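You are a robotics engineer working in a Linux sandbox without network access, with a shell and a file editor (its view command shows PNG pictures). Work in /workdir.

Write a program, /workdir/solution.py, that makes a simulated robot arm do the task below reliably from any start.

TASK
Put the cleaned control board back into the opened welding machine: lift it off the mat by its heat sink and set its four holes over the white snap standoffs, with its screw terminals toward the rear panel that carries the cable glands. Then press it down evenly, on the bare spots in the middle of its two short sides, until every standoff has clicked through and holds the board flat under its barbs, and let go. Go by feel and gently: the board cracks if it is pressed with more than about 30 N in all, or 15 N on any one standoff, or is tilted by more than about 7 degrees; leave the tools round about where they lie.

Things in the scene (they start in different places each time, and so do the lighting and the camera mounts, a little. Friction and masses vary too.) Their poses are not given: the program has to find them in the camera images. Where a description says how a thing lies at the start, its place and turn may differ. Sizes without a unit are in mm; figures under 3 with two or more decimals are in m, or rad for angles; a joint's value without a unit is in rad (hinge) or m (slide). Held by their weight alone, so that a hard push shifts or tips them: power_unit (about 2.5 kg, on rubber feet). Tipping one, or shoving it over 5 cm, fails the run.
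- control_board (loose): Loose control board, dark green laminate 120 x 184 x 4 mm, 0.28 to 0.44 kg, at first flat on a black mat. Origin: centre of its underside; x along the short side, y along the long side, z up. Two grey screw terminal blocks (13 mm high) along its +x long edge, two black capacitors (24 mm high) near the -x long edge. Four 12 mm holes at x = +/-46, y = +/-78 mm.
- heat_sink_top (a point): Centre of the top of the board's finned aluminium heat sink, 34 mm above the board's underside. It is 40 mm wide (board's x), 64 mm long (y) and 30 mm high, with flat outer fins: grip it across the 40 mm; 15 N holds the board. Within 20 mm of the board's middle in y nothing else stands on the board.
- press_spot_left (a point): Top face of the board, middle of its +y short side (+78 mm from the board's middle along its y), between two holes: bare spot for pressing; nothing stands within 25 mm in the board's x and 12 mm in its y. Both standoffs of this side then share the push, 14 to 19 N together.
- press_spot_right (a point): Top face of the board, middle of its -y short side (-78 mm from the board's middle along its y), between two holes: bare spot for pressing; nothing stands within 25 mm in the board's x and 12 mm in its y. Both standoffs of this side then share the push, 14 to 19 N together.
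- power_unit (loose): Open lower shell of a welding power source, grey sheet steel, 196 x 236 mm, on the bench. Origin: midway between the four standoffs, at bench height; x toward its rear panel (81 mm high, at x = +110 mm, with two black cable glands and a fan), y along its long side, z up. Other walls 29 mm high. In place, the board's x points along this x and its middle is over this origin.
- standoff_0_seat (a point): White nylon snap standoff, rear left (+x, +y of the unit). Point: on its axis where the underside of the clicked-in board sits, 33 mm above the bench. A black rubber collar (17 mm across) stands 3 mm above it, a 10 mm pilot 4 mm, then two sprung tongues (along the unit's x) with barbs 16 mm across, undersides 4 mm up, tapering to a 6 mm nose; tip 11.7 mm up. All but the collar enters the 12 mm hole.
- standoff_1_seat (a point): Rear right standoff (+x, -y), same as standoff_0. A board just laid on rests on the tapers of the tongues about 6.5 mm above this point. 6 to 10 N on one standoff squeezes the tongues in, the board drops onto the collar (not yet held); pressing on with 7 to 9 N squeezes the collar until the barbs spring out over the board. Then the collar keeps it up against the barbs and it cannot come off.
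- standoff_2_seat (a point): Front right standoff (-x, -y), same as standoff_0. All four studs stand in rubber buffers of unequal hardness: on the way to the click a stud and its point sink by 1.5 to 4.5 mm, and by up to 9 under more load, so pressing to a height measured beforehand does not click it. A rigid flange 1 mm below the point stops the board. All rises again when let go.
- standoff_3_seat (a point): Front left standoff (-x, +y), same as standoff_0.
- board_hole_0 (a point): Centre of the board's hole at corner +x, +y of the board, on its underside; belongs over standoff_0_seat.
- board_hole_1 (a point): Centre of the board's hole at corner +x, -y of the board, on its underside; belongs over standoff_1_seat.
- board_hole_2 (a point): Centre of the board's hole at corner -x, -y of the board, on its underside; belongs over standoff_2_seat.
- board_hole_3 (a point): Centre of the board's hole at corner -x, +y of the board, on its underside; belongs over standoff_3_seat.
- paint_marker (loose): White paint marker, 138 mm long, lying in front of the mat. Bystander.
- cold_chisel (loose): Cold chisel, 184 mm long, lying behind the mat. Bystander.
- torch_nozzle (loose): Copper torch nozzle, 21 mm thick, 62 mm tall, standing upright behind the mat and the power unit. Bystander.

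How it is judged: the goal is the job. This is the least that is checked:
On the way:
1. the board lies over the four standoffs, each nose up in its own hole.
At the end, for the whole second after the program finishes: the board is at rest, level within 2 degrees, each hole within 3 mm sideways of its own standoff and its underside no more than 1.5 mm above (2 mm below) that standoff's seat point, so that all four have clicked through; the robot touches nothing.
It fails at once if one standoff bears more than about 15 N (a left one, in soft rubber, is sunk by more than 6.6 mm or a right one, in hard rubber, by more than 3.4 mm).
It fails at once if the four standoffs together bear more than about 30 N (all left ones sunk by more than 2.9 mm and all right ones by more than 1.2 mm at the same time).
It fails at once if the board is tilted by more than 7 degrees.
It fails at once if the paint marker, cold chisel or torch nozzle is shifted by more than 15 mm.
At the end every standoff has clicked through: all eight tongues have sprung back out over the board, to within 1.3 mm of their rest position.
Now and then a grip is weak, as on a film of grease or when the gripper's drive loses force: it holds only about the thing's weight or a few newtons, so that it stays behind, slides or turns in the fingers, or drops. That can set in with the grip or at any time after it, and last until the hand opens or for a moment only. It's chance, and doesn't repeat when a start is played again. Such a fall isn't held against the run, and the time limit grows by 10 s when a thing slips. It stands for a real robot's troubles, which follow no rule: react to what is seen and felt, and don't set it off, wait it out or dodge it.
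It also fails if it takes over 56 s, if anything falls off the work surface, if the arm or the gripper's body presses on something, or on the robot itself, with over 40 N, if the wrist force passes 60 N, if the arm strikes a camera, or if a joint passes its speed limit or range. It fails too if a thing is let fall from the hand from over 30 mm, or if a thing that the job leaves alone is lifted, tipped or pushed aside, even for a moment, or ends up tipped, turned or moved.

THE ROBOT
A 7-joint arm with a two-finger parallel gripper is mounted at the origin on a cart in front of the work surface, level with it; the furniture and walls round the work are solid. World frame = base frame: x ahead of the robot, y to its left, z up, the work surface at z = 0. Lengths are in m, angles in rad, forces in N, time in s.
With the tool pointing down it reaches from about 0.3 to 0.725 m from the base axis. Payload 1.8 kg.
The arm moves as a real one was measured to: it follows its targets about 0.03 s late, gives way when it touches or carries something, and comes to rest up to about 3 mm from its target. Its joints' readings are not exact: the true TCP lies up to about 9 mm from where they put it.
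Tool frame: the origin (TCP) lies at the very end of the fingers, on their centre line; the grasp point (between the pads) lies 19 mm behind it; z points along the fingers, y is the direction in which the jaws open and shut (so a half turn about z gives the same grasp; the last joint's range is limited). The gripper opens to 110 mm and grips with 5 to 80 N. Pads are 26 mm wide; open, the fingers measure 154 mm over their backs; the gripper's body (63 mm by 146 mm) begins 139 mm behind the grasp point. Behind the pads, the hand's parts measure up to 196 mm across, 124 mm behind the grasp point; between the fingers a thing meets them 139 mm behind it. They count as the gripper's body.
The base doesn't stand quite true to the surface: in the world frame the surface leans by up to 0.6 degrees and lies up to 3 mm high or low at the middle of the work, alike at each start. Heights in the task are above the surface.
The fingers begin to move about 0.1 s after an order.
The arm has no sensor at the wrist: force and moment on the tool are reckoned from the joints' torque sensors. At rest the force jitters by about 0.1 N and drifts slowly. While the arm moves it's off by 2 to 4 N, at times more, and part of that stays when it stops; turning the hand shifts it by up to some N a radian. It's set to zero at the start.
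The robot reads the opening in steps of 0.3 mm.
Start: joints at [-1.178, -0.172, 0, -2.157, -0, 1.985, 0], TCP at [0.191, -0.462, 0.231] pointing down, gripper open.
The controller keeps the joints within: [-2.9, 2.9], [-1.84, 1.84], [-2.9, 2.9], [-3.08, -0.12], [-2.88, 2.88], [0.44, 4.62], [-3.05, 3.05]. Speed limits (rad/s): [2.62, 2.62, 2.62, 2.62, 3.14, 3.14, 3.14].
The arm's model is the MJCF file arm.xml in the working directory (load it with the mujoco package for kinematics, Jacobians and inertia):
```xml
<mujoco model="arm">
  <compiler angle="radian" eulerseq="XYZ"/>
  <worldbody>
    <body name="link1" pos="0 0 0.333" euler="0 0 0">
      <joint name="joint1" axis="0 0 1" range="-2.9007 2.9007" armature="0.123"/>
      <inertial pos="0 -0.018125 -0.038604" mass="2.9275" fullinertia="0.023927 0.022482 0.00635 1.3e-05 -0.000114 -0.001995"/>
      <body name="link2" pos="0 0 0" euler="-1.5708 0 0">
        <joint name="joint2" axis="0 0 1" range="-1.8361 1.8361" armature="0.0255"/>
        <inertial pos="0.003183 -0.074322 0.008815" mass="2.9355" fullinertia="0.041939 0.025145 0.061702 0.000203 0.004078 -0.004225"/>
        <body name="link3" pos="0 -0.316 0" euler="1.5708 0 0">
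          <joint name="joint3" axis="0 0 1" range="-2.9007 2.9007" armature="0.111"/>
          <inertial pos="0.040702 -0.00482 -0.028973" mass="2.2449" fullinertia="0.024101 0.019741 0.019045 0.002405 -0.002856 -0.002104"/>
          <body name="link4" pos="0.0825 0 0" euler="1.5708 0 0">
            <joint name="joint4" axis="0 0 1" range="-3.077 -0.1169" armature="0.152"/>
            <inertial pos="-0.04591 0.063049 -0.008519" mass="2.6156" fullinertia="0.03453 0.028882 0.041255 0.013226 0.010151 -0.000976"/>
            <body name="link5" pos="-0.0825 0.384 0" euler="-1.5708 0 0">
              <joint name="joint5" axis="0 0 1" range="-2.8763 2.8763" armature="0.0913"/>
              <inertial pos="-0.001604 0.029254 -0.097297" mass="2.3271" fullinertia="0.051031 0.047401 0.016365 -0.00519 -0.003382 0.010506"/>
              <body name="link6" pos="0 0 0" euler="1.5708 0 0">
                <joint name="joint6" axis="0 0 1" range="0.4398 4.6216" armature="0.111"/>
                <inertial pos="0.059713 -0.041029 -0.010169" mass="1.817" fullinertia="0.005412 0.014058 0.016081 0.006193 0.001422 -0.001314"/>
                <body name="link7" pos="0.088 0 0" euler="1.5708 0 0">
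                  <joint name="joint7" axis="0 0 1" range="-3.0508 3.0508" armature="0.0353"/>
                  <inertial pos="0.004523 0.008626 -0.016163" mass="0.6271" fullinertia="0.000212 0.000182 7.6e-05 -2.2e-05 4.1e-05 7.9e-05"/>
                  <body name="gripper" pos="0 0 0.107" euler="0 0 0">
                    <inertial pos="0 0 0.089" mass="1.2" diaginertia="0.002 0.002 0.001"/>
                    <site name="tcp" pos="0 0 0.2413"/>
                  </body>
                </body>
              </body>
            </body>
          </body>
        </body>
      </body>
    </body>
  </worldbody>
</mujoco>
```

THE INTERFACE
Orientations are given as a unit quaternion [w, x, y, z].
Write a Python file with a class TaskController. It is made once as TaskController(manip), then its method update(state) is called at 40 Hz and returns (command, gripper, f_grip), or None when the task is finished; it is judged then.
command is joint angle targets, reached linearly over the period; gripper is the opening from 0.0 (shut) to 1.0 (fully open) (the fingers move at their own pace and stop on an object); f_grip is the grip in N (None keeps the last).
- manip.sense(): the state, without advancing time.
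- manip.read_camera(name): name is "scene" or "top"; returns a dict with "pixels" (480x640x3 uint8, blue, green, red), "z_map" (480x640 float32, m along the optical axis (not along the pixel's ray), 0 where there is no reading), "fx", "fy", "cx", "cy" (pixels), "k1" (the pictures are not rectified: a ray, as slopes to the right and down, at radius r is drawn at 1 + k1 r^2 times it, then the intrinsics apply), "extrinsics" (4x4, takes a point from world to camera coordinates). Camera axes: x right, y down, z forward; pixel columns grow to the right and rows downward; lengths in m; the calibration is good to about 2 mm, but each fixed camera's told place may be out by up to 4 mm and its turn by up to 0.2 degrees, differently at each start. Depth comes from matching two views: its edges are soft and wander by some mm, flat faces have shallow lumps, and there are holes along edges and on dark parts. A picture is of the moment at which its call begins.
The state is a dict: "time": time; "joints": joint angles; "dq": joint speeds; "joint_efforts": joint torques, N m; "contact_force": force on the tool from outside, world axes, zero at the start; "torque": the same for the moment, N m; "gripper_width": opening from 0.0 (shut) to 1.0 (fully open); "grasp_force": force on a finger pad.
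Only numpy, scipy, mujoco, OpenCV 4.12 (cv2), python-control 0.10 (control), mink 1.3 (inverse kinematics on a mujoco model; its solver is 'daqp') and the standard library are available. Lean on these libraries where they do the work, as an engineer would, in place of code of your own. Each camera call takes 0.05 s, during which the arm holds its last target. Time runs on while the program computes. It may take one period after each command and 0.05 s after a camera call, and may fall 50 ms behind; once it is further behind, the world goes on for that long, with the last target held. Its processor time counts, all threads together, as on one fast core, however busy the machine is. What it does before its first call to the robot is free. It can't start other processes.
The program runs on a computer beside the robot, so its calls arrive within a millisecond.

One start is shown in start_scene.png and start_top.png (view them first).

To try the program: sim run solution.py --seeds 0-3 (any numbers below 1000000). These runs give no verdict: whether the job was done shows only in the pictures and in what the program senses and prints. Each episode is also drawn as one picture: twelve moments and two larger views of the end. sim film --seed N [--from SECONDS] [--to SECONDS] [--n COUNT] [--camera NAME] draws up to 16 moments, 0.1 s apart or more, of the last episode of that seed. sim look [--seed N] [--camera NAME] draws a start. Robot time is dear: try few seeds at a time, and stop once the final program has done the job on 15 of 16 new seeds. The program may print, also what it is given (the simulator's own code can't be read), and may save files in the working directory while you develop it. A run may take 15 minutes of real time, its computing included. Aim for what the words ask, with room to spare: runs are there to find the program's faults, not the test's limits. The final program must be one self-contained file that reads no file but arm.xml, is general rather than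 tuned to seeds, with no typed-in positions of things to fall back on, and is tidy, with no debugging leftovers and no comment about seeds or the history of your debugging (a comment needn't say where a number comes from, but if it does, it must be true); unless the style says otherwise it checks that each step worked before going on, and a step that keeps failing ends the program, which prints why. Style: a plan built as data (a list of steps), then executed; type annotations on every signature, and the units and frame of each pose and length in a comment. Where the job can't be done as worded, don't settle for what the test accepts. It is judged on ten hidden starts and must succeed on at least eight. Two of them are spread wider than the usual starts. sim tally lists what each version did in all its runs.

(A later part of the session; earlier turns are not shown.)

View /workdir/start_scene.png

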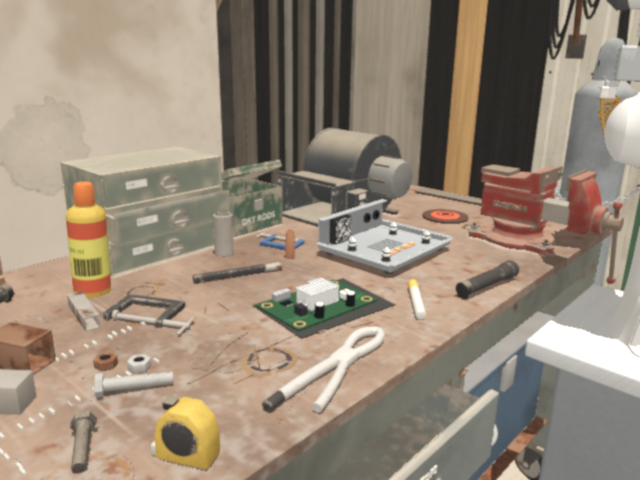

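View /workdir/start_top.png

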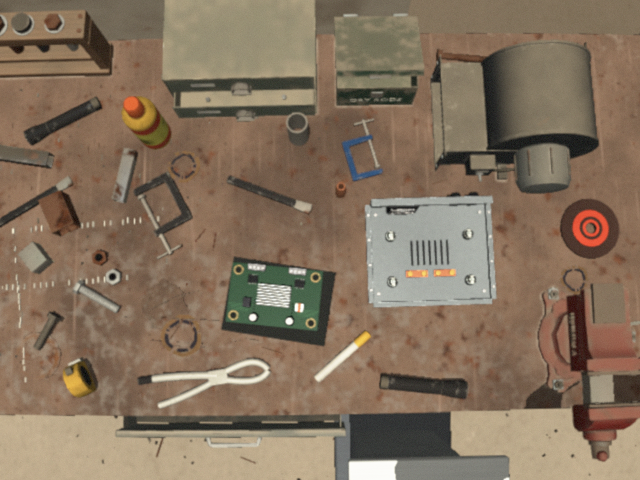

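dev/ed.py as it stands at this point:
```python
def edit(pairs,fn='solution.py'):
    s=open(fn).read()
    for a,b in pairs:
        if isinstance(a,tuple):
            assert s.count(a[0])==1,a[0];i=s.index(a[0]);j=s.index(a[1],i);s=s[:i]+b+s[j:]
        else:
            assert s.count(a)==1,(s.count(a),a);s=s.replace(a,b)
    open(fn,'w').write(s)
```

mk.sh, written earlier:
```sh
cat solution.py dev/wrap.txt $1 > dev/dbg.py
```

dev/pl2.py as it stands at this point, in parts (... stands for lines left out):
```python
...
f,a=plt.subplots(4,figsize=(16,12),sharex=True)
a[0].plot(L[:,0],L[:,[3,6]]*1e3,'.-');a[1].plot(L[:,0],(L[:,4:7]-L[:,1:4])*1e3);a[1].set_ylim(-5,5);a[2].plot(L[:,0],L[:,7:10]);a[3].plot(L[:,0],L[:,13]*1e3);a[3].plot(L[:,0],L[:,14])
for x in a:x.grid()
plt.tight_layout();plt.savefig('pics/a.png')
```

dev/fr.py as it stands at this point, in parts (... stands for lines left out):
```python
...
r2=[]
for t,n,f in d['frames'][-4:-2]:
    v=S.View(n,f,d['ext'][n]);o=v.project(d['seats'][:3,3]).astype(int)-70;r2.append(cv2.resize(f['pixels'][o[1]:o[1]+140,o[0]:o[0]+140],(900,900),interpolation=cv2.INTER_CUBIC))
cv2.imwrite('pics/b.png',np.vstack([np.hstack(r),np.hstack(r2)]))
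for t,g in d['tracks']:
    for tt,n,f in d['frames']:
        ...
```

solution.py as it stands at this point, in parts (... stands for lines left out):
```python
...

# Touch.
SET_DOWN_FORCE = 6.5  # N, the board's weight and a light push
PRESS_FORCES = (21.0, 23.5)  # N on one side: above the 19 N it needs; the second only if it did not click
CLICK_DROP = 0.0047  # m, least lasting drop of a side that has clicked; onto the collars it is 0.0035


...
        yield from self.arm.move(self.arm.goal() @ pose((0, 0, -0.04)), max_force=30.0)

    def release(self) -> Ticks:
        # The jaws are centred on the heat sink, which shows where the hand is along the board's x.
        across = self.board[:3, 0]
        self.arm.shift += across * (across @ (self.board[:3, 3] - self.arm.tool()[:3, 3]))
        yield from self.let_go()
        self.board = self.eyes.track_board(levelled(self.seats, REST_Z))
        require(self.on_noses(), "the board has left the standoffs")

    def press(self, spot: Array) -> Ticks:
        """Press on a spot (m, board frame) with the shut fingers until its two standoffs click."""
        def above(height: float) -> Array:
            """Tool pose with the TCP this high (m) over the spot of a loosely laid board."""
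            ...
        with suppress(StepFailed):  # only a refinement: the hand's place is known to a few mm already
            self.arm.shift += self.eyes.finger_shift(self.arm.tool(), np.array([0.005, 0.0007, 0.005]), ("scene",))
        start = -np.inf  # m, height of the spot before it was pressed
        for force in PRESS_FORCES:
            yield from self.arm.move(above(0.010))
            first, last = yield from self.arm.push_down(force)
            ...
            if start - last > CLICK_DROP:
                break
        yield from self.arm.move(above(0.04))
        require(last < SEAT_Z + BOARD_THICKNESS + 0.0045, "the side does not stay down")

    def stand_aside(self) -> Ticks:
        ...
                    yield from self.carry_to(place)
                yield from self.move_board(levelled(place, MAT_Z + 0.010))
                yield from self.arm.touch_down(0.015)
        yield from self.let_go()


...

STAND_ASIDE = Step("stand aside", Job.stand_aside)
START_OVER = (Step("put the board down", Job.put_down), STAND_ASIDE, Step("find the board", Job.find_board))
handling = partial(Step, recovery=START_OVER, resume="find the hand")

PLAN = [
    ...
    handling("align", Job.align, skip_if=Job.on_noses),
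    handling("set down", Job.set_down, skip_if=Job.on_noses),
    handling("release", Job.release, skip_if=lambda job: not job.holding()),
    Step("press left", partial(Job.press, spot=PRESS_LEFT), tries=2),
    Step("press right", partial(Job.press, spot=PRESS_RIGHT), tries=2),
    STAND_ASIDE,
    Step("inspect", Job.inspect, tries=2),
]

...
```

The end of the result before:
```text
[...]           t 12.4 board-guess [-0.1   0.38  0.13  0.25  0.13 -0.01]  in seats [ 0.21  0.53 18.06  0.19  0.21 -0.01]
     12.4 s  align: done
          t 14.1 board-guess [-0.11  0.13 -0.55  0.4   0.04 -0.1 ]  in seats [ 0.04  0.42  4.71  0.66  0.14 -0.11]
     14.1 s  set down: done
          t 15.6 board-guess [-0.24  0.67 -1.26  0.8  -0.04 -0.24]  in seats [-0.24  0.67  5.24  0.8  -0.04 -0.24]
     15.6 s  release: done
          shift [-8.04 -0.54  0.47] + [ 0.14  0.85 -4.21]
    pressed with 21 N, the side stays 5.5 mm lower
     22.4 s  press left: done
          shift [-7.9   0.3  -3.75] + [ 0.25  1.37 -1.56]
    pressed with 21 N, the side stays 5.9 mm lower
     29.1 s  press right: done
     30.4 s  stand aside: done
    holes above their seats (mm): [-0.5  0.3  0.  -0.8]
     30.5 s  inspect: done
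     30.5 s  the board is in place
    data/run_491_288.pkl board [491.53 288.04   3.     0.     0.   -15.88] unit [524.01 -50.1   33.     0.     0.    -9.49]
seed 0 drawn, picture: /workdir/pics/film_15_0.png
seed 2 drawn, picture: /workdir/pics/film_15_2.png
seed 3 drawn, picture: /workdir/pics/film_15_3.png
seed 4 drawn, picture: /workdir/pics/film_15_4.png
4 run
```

```bash
cd /workdir; cat > dev/end.py <<'E'
import pickle,sys,numpy as np,cv2;sys.path.insert(0,'.');import solution as S
import matplotlib.pyplot as plt
fs=sys.argv[1:];rows=[];fig,A=plt.subplots(len(fs),3,figsize=(19,3.3*len(fs)),squeeze=False,width_ratios=[2,1,1])
for fn,a in zip(fs,A):
    d=pickle.load(open(fn,'rb'));r=[]
    for t,n,f in d['frames'][-2:]:
        v=S.View(n,f,d['ext'][n])
        for c in (S.RINGS if n=='top' else S.RINGS[[0,3,2]]):
            o=v.project(S.apply(d['seats'],c));r.append(cv2.warpAffine(f['pixels'],np.c_[np.eye(2)/10,o-10],(200,200),flags=cv2.INTER_CUBIC|cv2.WARP_INVERSE_MAP))
    rows.append(np.hstack(r));L=d['log']
    a[0].plot(L[:,0],L[:,7:10],lw=.8);a[0].plot(L[:,0],L[:,14],'k',lw=.6);a[0].plot(L[:,0],L[:,6]*200,'m',lw=.6);a[0].plot(L[:,0],L[:,13]*200,'c',lw=.6);a[0].set_ylim(-10,30);a[0].set_title(fn)
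    for k,s in((1,1),(2,-1)):
        m=(abs(L[:,5]-s*.078)<.01)&(L[:,6]<.016)&(L[:,13]<.01);a[k].plot(L[m,6]*1e3,L[m,14]*2,'.-',ms=3);a[k].plot(L[m,6]*1e3,L[m,9],lw=.5);a[k].plot(L[m,6]*1e3,L[m,4]*1e3,lw=.5);a[k].set_xlim(15,-3)
    for x in a:x.grid()
plt.tight_layout();plt.savefig('pics/a.png');cv2.imwrite('pics/b.png',np.vstack(rows))
E
python dev/end.py data/run_488* data/run_441* data/run_535* data/run_491*
```

View /workdir/pics/a.png

View /workdir/pics/b.png

View /workdir/pics/film_15_3.png

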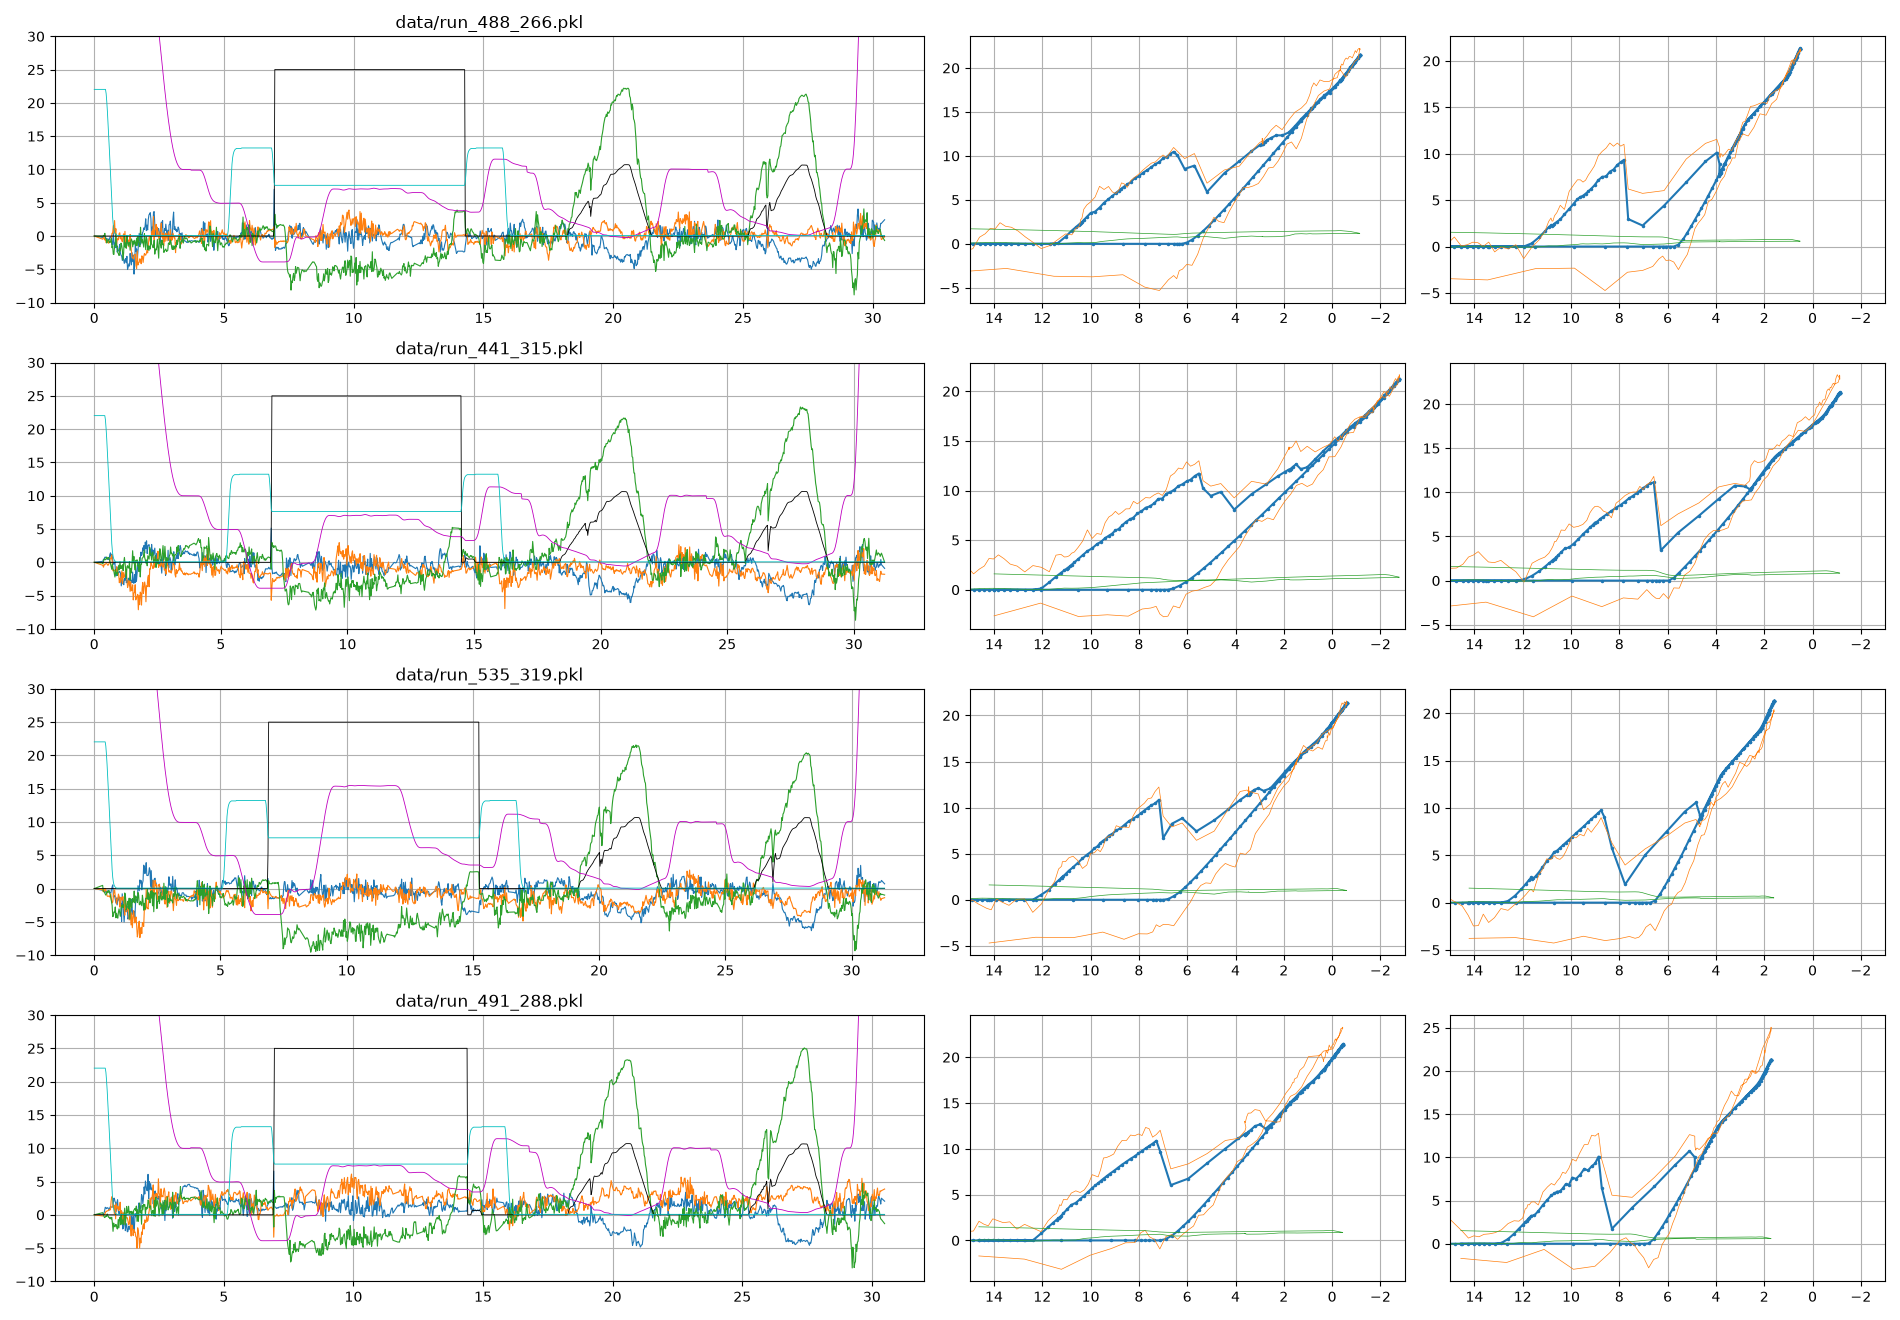

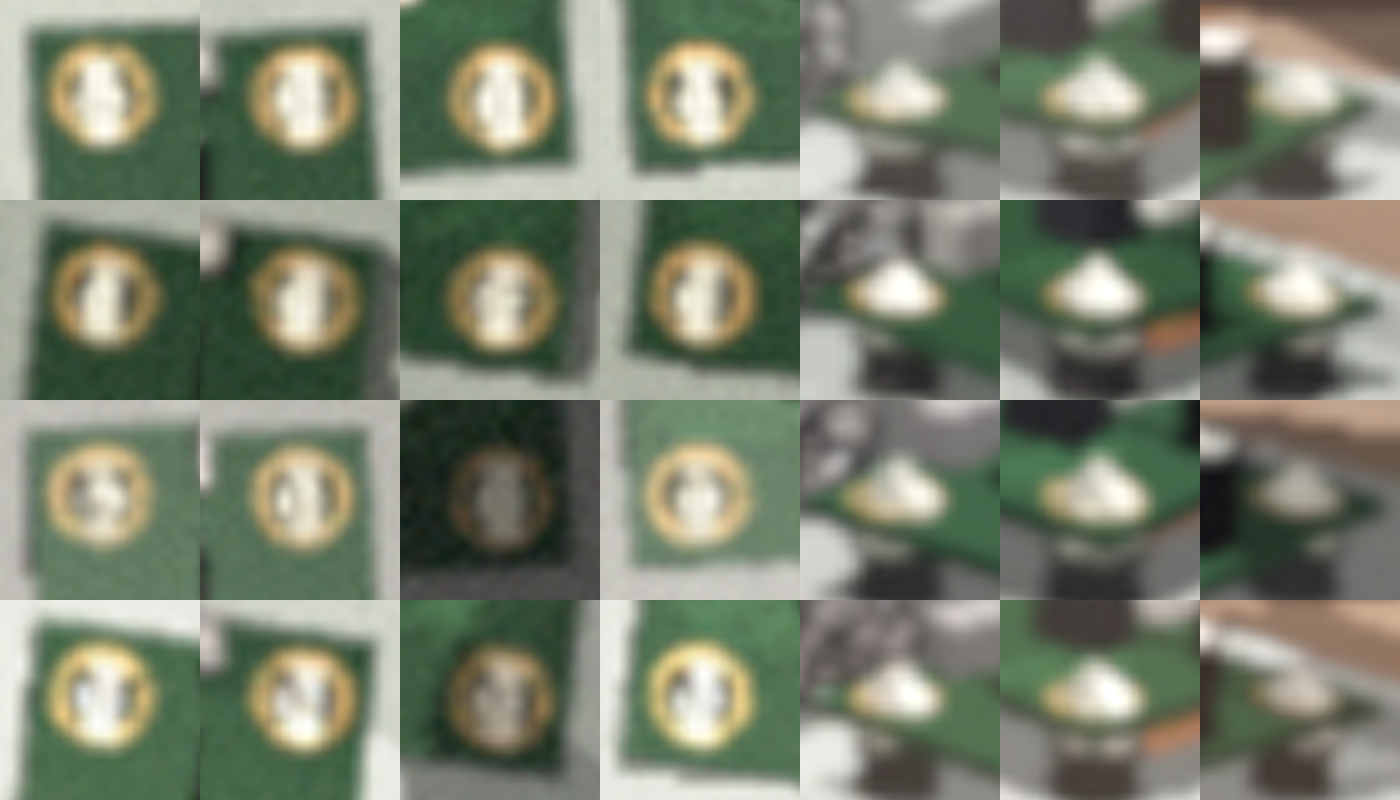

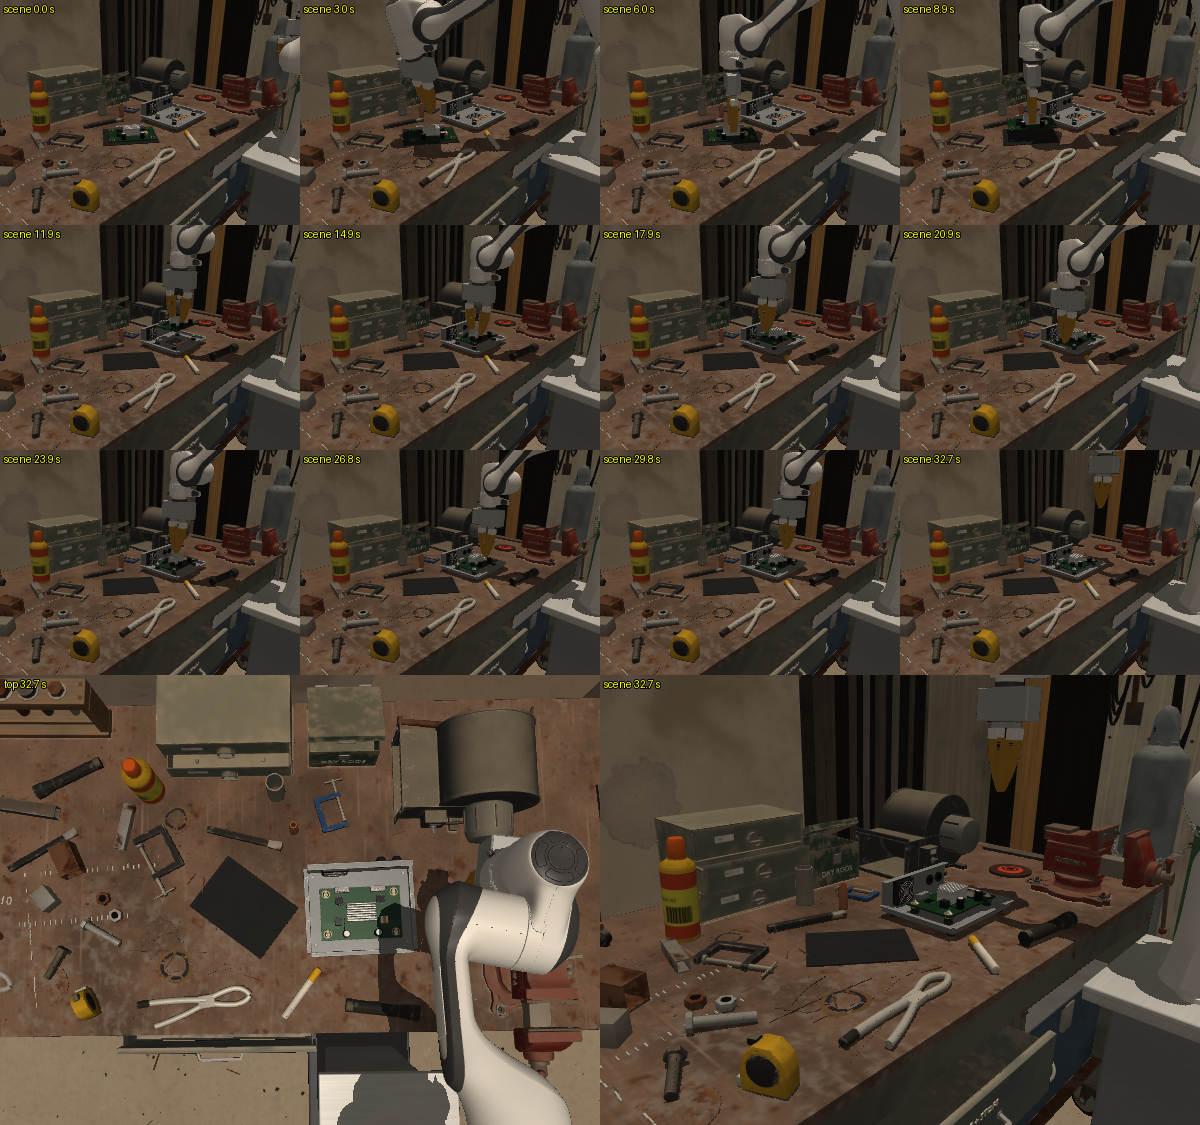

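```bash
cd /workdir; cat > dev/e3.py <<'E'
from ed import edit
edit([
(("        # The jaws are centred","        yield from self.let_go()\n        self.board"),'''        # The jaws are centred on the heat sink, which shows where the hand is at this end of the bench.
        self.arm.shift += apply(self.board, GRIP_POINT) - self.arm.tool()[:3, 3]
'''),
("def press(self, spot: Array) -> Ticks:","def press(self, spot: Array, forces: tuple[float, ...]) -> Ticks:"),
("with the shut fingers until its two standoffs click.","with the shut fingers, force after force (N), until it clicks."),
("for force in PRESS_FORCES:","for force in forces:"),
("        require(last < SEAT_Z + BOARD_THICKNESS + 0.0045, \"the side does not stay down\")",
 "        was_down = last < SEAT_Z + BOARD_THICKNESS + 0.004  # a side that had clicked before drops no further\n        require(start - last > CLICK_DROP or was_down, \"the side does not stay down\")"),
("PRESS_FORCES = (21.0, 23.5)  # N on one side: above the 19 N it needs; the second only if it did not click\n",
 "PRESS_FORCE = 21.0  # N on one side, which needs up to 19\nFIRM_PRESS_FORCE = 23.0  # N, for a side that did not click\n"),
("handling = partial",'''PRESS_AGAIN = (
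    Step("press left again", partial(Job.press, spot=PRESS_LEFT, forces=(FIRM_PRESS_FORCE,)), tries=1),
    Step("press right again", partial(Job.press, spot=PRESS_RIGHT, forces=(FIRM_PRESS_FORCE,)), tries=1),
    STAND_ASIDE,
)
handling = partial'''),
("spot=PRESS_LEFT), tries=2)","spot=PRESS_LEFT, forces=(PRESS_FORCE, FIRM_PRESS_FORCE)), tries=2)"),
("spot=PRESS_RIGHT), tries=2)","spot=PRESS_RIGHT, forces=(PRESS_FORCE, FIRM_PRESS_FORCE)), tries=2)"),
("Job.inspect, tries=2)","Job.inspect, recovery=PRESS_AGAIN, tries=2)"),
])
E
python dev/e3.py
cat > dev/drop.txt <<'E'

_T2=TaskController
class TaskController(_T2):
    t0=None
    def update(s,st):
        r=super().update(st);j=s.job
        if r is None: return r
        if s.t0 is None and j.holding() and st['time']>7:
            b=j.held_board();u=(b[1,3]-j.mat[1,3])/(j.seats[1,3]-j.mat[1,3])
            if b[2,3]>.01 and u>SHARE: s.t0=st['time'];print('DROP at',s.t0,u)
        if s.t0 is not None and st['time']<s.t0+.25: return r[0],.44,r[2]
        return r
E
for p in "10 -1" "11 0.3" "12 0.65" "13 0.97"; do set -- $p; sh dev/mk.sh dev/drop.txt; echo "SHARE=$2" >> dev/dbg.py; sim run dev/dbg.py --seeds $1; done
```

```text
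seed 10: ran (40.39 s, 0.67 s of it while the program computed)
  peaks (forces smoothed over 0.04 s; joint_speed as a share of its limit): {'wrist_N': 22.03, 'joint_speed': 0.87}
  printed:
      0.3 s  survey: done
          shift [0. 0. 0.] + [-2.93 -0.66 -0.23]
      5.0 s  find the hand: done
      7.2 s  grasp: done
    DROP at 7.5917 -0.0005325074260450531
      7.8 s  lift: failed, the heat sink is not between the fingers
      9.0 s  put the board down: done
     10.4 s  stand aside: done
     10.7 s  find the board: done
          shift [-2.93 -0.66 -0.23] + [ 0.41 -0.24 -0.26]
     13.7 s  find the hand: done
     15.9 s  grasp: done
          t 16.9 board-guess [-2.08 -0.37 -0.65  0.07  0.06  0.11]  in seats [-67.93 328.56 -11.15  -0.01  -0.2   -1.03]
     16.9 s  lift: done
          t 20.2 board-guess [-2.18  2.97 -2.71  0.43  0.31  0.1 ]  in seats [-2.2   2.68 22.26  0.41  0.29  0.07]
     20.2 s  carry: done
          t 21.1 board-guess [ 0.1   0.37  0.2  -0.1   0.14 -0.08]  in seats [ 0.32  0.69 18.   -0.02  0.24 -0.06]
     21.1 s  align: done
          t 22.7 board-guess [-0.39  0.16 -0.34  0.32  0.22 -0.05]  in seats [ 0.09  0.38  5.98  0.2   0.33 -0.09]
     22.7 s  set down: done
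          t 24.2 board-guess [-0.03  0.61 -0.05  0.18  0.26 -0.04]  in seats [-0.03  0.61  6.45  0.18  0.26 -0.04]
     24.2 s  release: done
          shift [-6.46  2.66 -4.03] + [-0.13 -0.75  0.12]
    pressed with 21 N, the side stays 5.5 mm lower
     30.9 s  press left: done
          shift [-6.59  1.91 -3.9 ] + [ 0.13  0.85 -2.08]
    pressed with 21 N, the side stays 5.9 mm lower
     37.6 s  press right: done
     38.9 s  stand aside: done
    holes above their seats (mm): [ 0.1 -0.2 -0.8 -0.5]
     39.0 s  inspect: done
     39.0 s  the board is in place
    data/run_457_259.pkl board [457.96 259.45   3.     0.     0.    -9.24] unit [475.49 -74.75  33.     0.     0.    -8.2 ]
seed 10 drawn, picture: /workdir/pics/film_16_10.png
1 run
seed 11: stopped at 56.00 s: out of time (56.0 s, 0.74 s of it while the program computed)
  peaks (forces smoothed over 0.04 s; joint_speed as a share of its limit): {'wrist_N': 24.13, 'joint_speed': 0.9}
  printed:
      0.3 s  survey: done
          shift [0. 0. 0.] + [-7.47 -2.36 -0.01]
      5.0 s  find the hand: done
      7.2 s  grasp: done
          t 8.2 board-guess [-0.71  0.06 -0.56 -0.11  0.12  0.04]  in seats [-123.74  354.9   -11.36   -0.04    0.02    9.55]
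      8.2 s  lift: done
    DROP at 10.1167 0.3033041118710787
     10.3 s  carry: failed, the heat sink is not between the fingers
     11.6 s  put the board down: done
     12.9 s  stand aside: done
     13.1 s  find the board: done
     14.6 s  find the hand: failed, the fingers are not in the top view
     16.1 s  find the hand: failed, the fingers are not in the top view
          shift [-7.47 -2.36 -0.01] + [ 0.84  0.84 -1.32]
     19.0 s  find the hand: done
     21.2 s  grasp: done
          t 22.1 board-guess [-1.4  -0.17 -1.    0.25 -0.04 -0.04]  in seats [-63.93 178.06   4.82  -9.9    0.01   4.43]
     22.1 s  lift: done
          t 24.7 board-guess [-1.38  1.52 -1.69 -0.17  0.04 -0.04]  in seats [-1.51  1.39 23.32 -0.12  0.04 -0.06]
     24.7 s  carry: done
          t 25.7 board-guess [-0.    0.22 -0.4   0.31  0.11 -0.1 ]  in seats [ 0.21  0.35 17.67  0.28  0.2  -0.11]
     25.7 s  align: done
          t 27.2 board-guess [-0.08  0.09  0.15 -0.05  0.07 -0.11]  in seats [-0.13  0.32  6.02  0.26  0.2  -0.21]
     27.2 s  set down: done
          t 28.7 board-guess [-0.83  0.53  0.57  0.16  0.06 -0.09]  in seats [-0.83  0.53  7.07  0.16  0.06 -0.09]
     28.7 s  release: done
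          shift [-9.11  0.59 -4.26] + [-0.16 -0.74  0.09]
    pressed with 21 N, the side stays 5.5 mm lower
     35.5 s  press left: done
          shift [-9.27 -0.15 -4.18] + [ 0.44  2.09 -1.7 ]
    pressed with 21 N, the side stays 5.9 mm lower
     42.2 s  press right: done
     43.5 s  stand aside: done
    holes above their seats (mm): [0.7 2.4 2.8 1.1]
     43.5 s  inspect: failed, the board does not lie flat under the barbs
          shift [-8.83  1.94 -5.88] + [-0.36 -1.79  1.74]
    pressed with 23 N, the side stays 0.0 mm lower
     51.3 s  press left again: done
          shift [-9.19  0.15 -4.13] + [ 0.4   1.93 -1.71]
seed 11 drawn, picture: /workdir/pics/film_17_11.png
1 run
seed 12: stopped at 42.10 s: the program stopped with an error, or used up its computing time (42.1 s, 0.75 s of it while the program computed)
  peaks (forces smoothed over 0.04 s; joint_speed as a share of its limit): {'wrist_N': 22.01, 'joint_speed': 0.71}
  printed:
    Traceback (most recent call last):
      File "/workdir/dev/dbg.py", line 958, in update
        r=super().update(st);j=s.job
      File "/workdir/dev/dbg.py", line 951, in update
        pickle.dump(dict(log=np.array(s.log),frames=s.frames,ext=j.eyes.extrinsics,seats=j.seats,mat=j.mat,tracks=s.tracks),open(fn,'wb'))
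        ~~~~~~~~~~~^^^^^^^^^^^^^^^^^^^^^^^^^^^^^^^^^^^^^^^^^^^^^^^^^^^^^^^^^^^^^^^^^^^^^^^^^^^^^^^^^^^^^^^^^^^^^^^^^^^^^^^^^^^^^^^^^^^^^^^
    OSError: [Errno 27] File too large
      0.3 s  survey: done
          shift [0. 0. 0.] + [-2.02 -2.68  1.13]
      5.1 s  find the hand: done
      7.3 s  grasp: done
          t 8.2 board-guess [-0.94  0.06 -0.58  0.09  0.08  0.04]  in seats [-142.29  370.19  -11.29    0.18    0.01    9.04]
      8.2 s  lift: done
    DROP at 10.5917 0.6531068392217626
     10.8 s  carry: failed, the heat sink is not between the fingers
     12.0 s  put the board down: done
     13.3 s  stand aside: done
     13.6 s  find the board: done
     15.0 s  find the hand: failed, the fingers are not in the top view
          shift [-2.02 -2.68  1.13] + [-1.26  1.56 -3.35]
     17.9 s  find the hand: done
     20.1 s  grasp: done
          t 21.0 board-guess [-1.47 -0.08 -0.29  0.08  0.18  0.05]  in seats [-32.45  80.45  25.5    4.52  14.82  17.88]
     21.0 s  lift: done
          t 23.0 board-guess [-1.45  0.94 -0.07  0.07 -0.18 -0.01]  in seats [-1.71  1.17 25.46  0.12 -0.18 -0.08]
     23.0 s  carry: done
          t 23.9 board-guess [-0.03 -0.06 -0.42 -0.09 -0.17 -0.03]  in seats [ 0.23  0.16 17.68 -0.11 -0.08 -0.11]
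     23.9 s  align: done
          t 25.6 board-guess [ 0.35  0.21  0.09  0.18  0.22 -0.04]  in seats [-0.12  0.25  5.25  0.09  0.1  -0.06]
     25.6 s  set down: done
          t 27.1 board-guess [-0.23  0.24 -0.78  0.41  0.    0.  ]  in seats [-0.23  0.24  5.72  0.41  0.    0.  ]
     27.1 s  release: done
          shift [-5.73  0.16 -2.91] + [-0.24 -1.59 -0.04]
    pressed with 21 N, the side stays 5.6 mm lower
     34.0 s  press left: done
          shift [-5.97 -1.42 -2.95] + [ 0.02  0.19 -0.85]
    pressed with 21 N, the side stays 5.9 mm lower
     40.6 s  press right: done
     41.9 s  stand aside: done
    holes above their seats (mm): [-0.4  0.4  1.2  0.4]
     42.0 s  inspect: done
     42.0 s  the board is in place
    data/run_444_419.pkl board [444.97 419.35   3.     0.     0.     1.53] unit [537.81  34.02  33.     0.     0.    -7.46]
seed 12 drawn, picture: /workdir/pics/film_18_12.png
1 run
seed 13: ran (41.38 s, 0.78 s of it while the program computed)
  peaks (forces smoothed over 0.04 s; joint_speed as a share of its limit): {'wrist_N': 22.11, 'joint_speed': 0.69}
  printed:
      0.3 s  survey: done
          shift [0. 0. 0.] + [-2.71 -3.57  0.49]
      5.0 s  find the hand: done
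      7.2 s  grasp: done
          t 8.1 board-guess [-1.6   0.19 -0.55  0.04  0.01  0.08]  in seats [-17.53 391.69 -11.46   0.14  -0.08  -8.89]
      8.1 s  lift: done
    DROP at 11.0167 0.9758969187201585
     11.2 s  carry: failed, the heat sink is not between the fingers
     12.5 s  put the board down: done
     13.8 s  stand aside: done
     14.1 s  find the board: done
          shift [-2.71 -3.57  0.49] + [-1.65  3.26 -2.87]
     16.8 s  find the hand: done
     19.0 s  grasp: done
          t 19.9 board-guess [-2.02 -0.53 -0.84  0.23  0.16  0.05]  in seats [-5.18  3.72 29.7  -0.05 -0.06 -0.12]
     19.9 s  lift: done
          t 21.0 board-guess [ 0.11  0.14 -0.32  0.07 -0.06 -0.01]  in seats [ 0.13 -0.27 28.79  0.03 -0.02 -0.06]
     21.0 s  carry: done
          t 22.1 board-guess [-0.39 -0.01  0.07 -0.23  0.27 -0.05]  in seats [-0.42  0.2  18.28 -0.19  0.34 -0.05]
     22.1 s  align: done
          t 23.7 board-guess [-0.04  0.36  0.12  0.17 -0.01 -0.11]  in seats [ 0.07  0.6   5.71 -0.02  0.2  -0.15]
     23.7 s  set down: done
          t 25.1 board-guess [ 0.15  0.57 -0.21  0.03  0.11 -0.05]  in seats [ 0.15  0.57  6.29  0.03  0.11 -0.05]
     25.1 s  release: done
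          shift [-6.64 -0.18 -3.34] + [-0.11 -0.83 -0.9 ]
    pressed with 21 N, the side stays 5.6 mm lower
     31.9 s  press left: done
          shift [-6.75 -1.01 -4.24] + [ 0.17  1.52 -2.16]
    pressed with 21 N, the side stays 5.9 mm lower
     38.6 s  press right: done
     39.9 s  stand aside: done
    holes above their seats (mm): [-0.6 -0.1  0.1 -0.3]
     40.0 s  inspect: done
     40.0 s  the board is in place
    data/run_507_304.pkl board [507.03 304.65   3.     0.     0.   -14.44] unit [486.2  -85.91  33.     0.     0.    -5.47]
seed 13 drawn, picture: /workdir/pics/film_19_13.png
1 run
```

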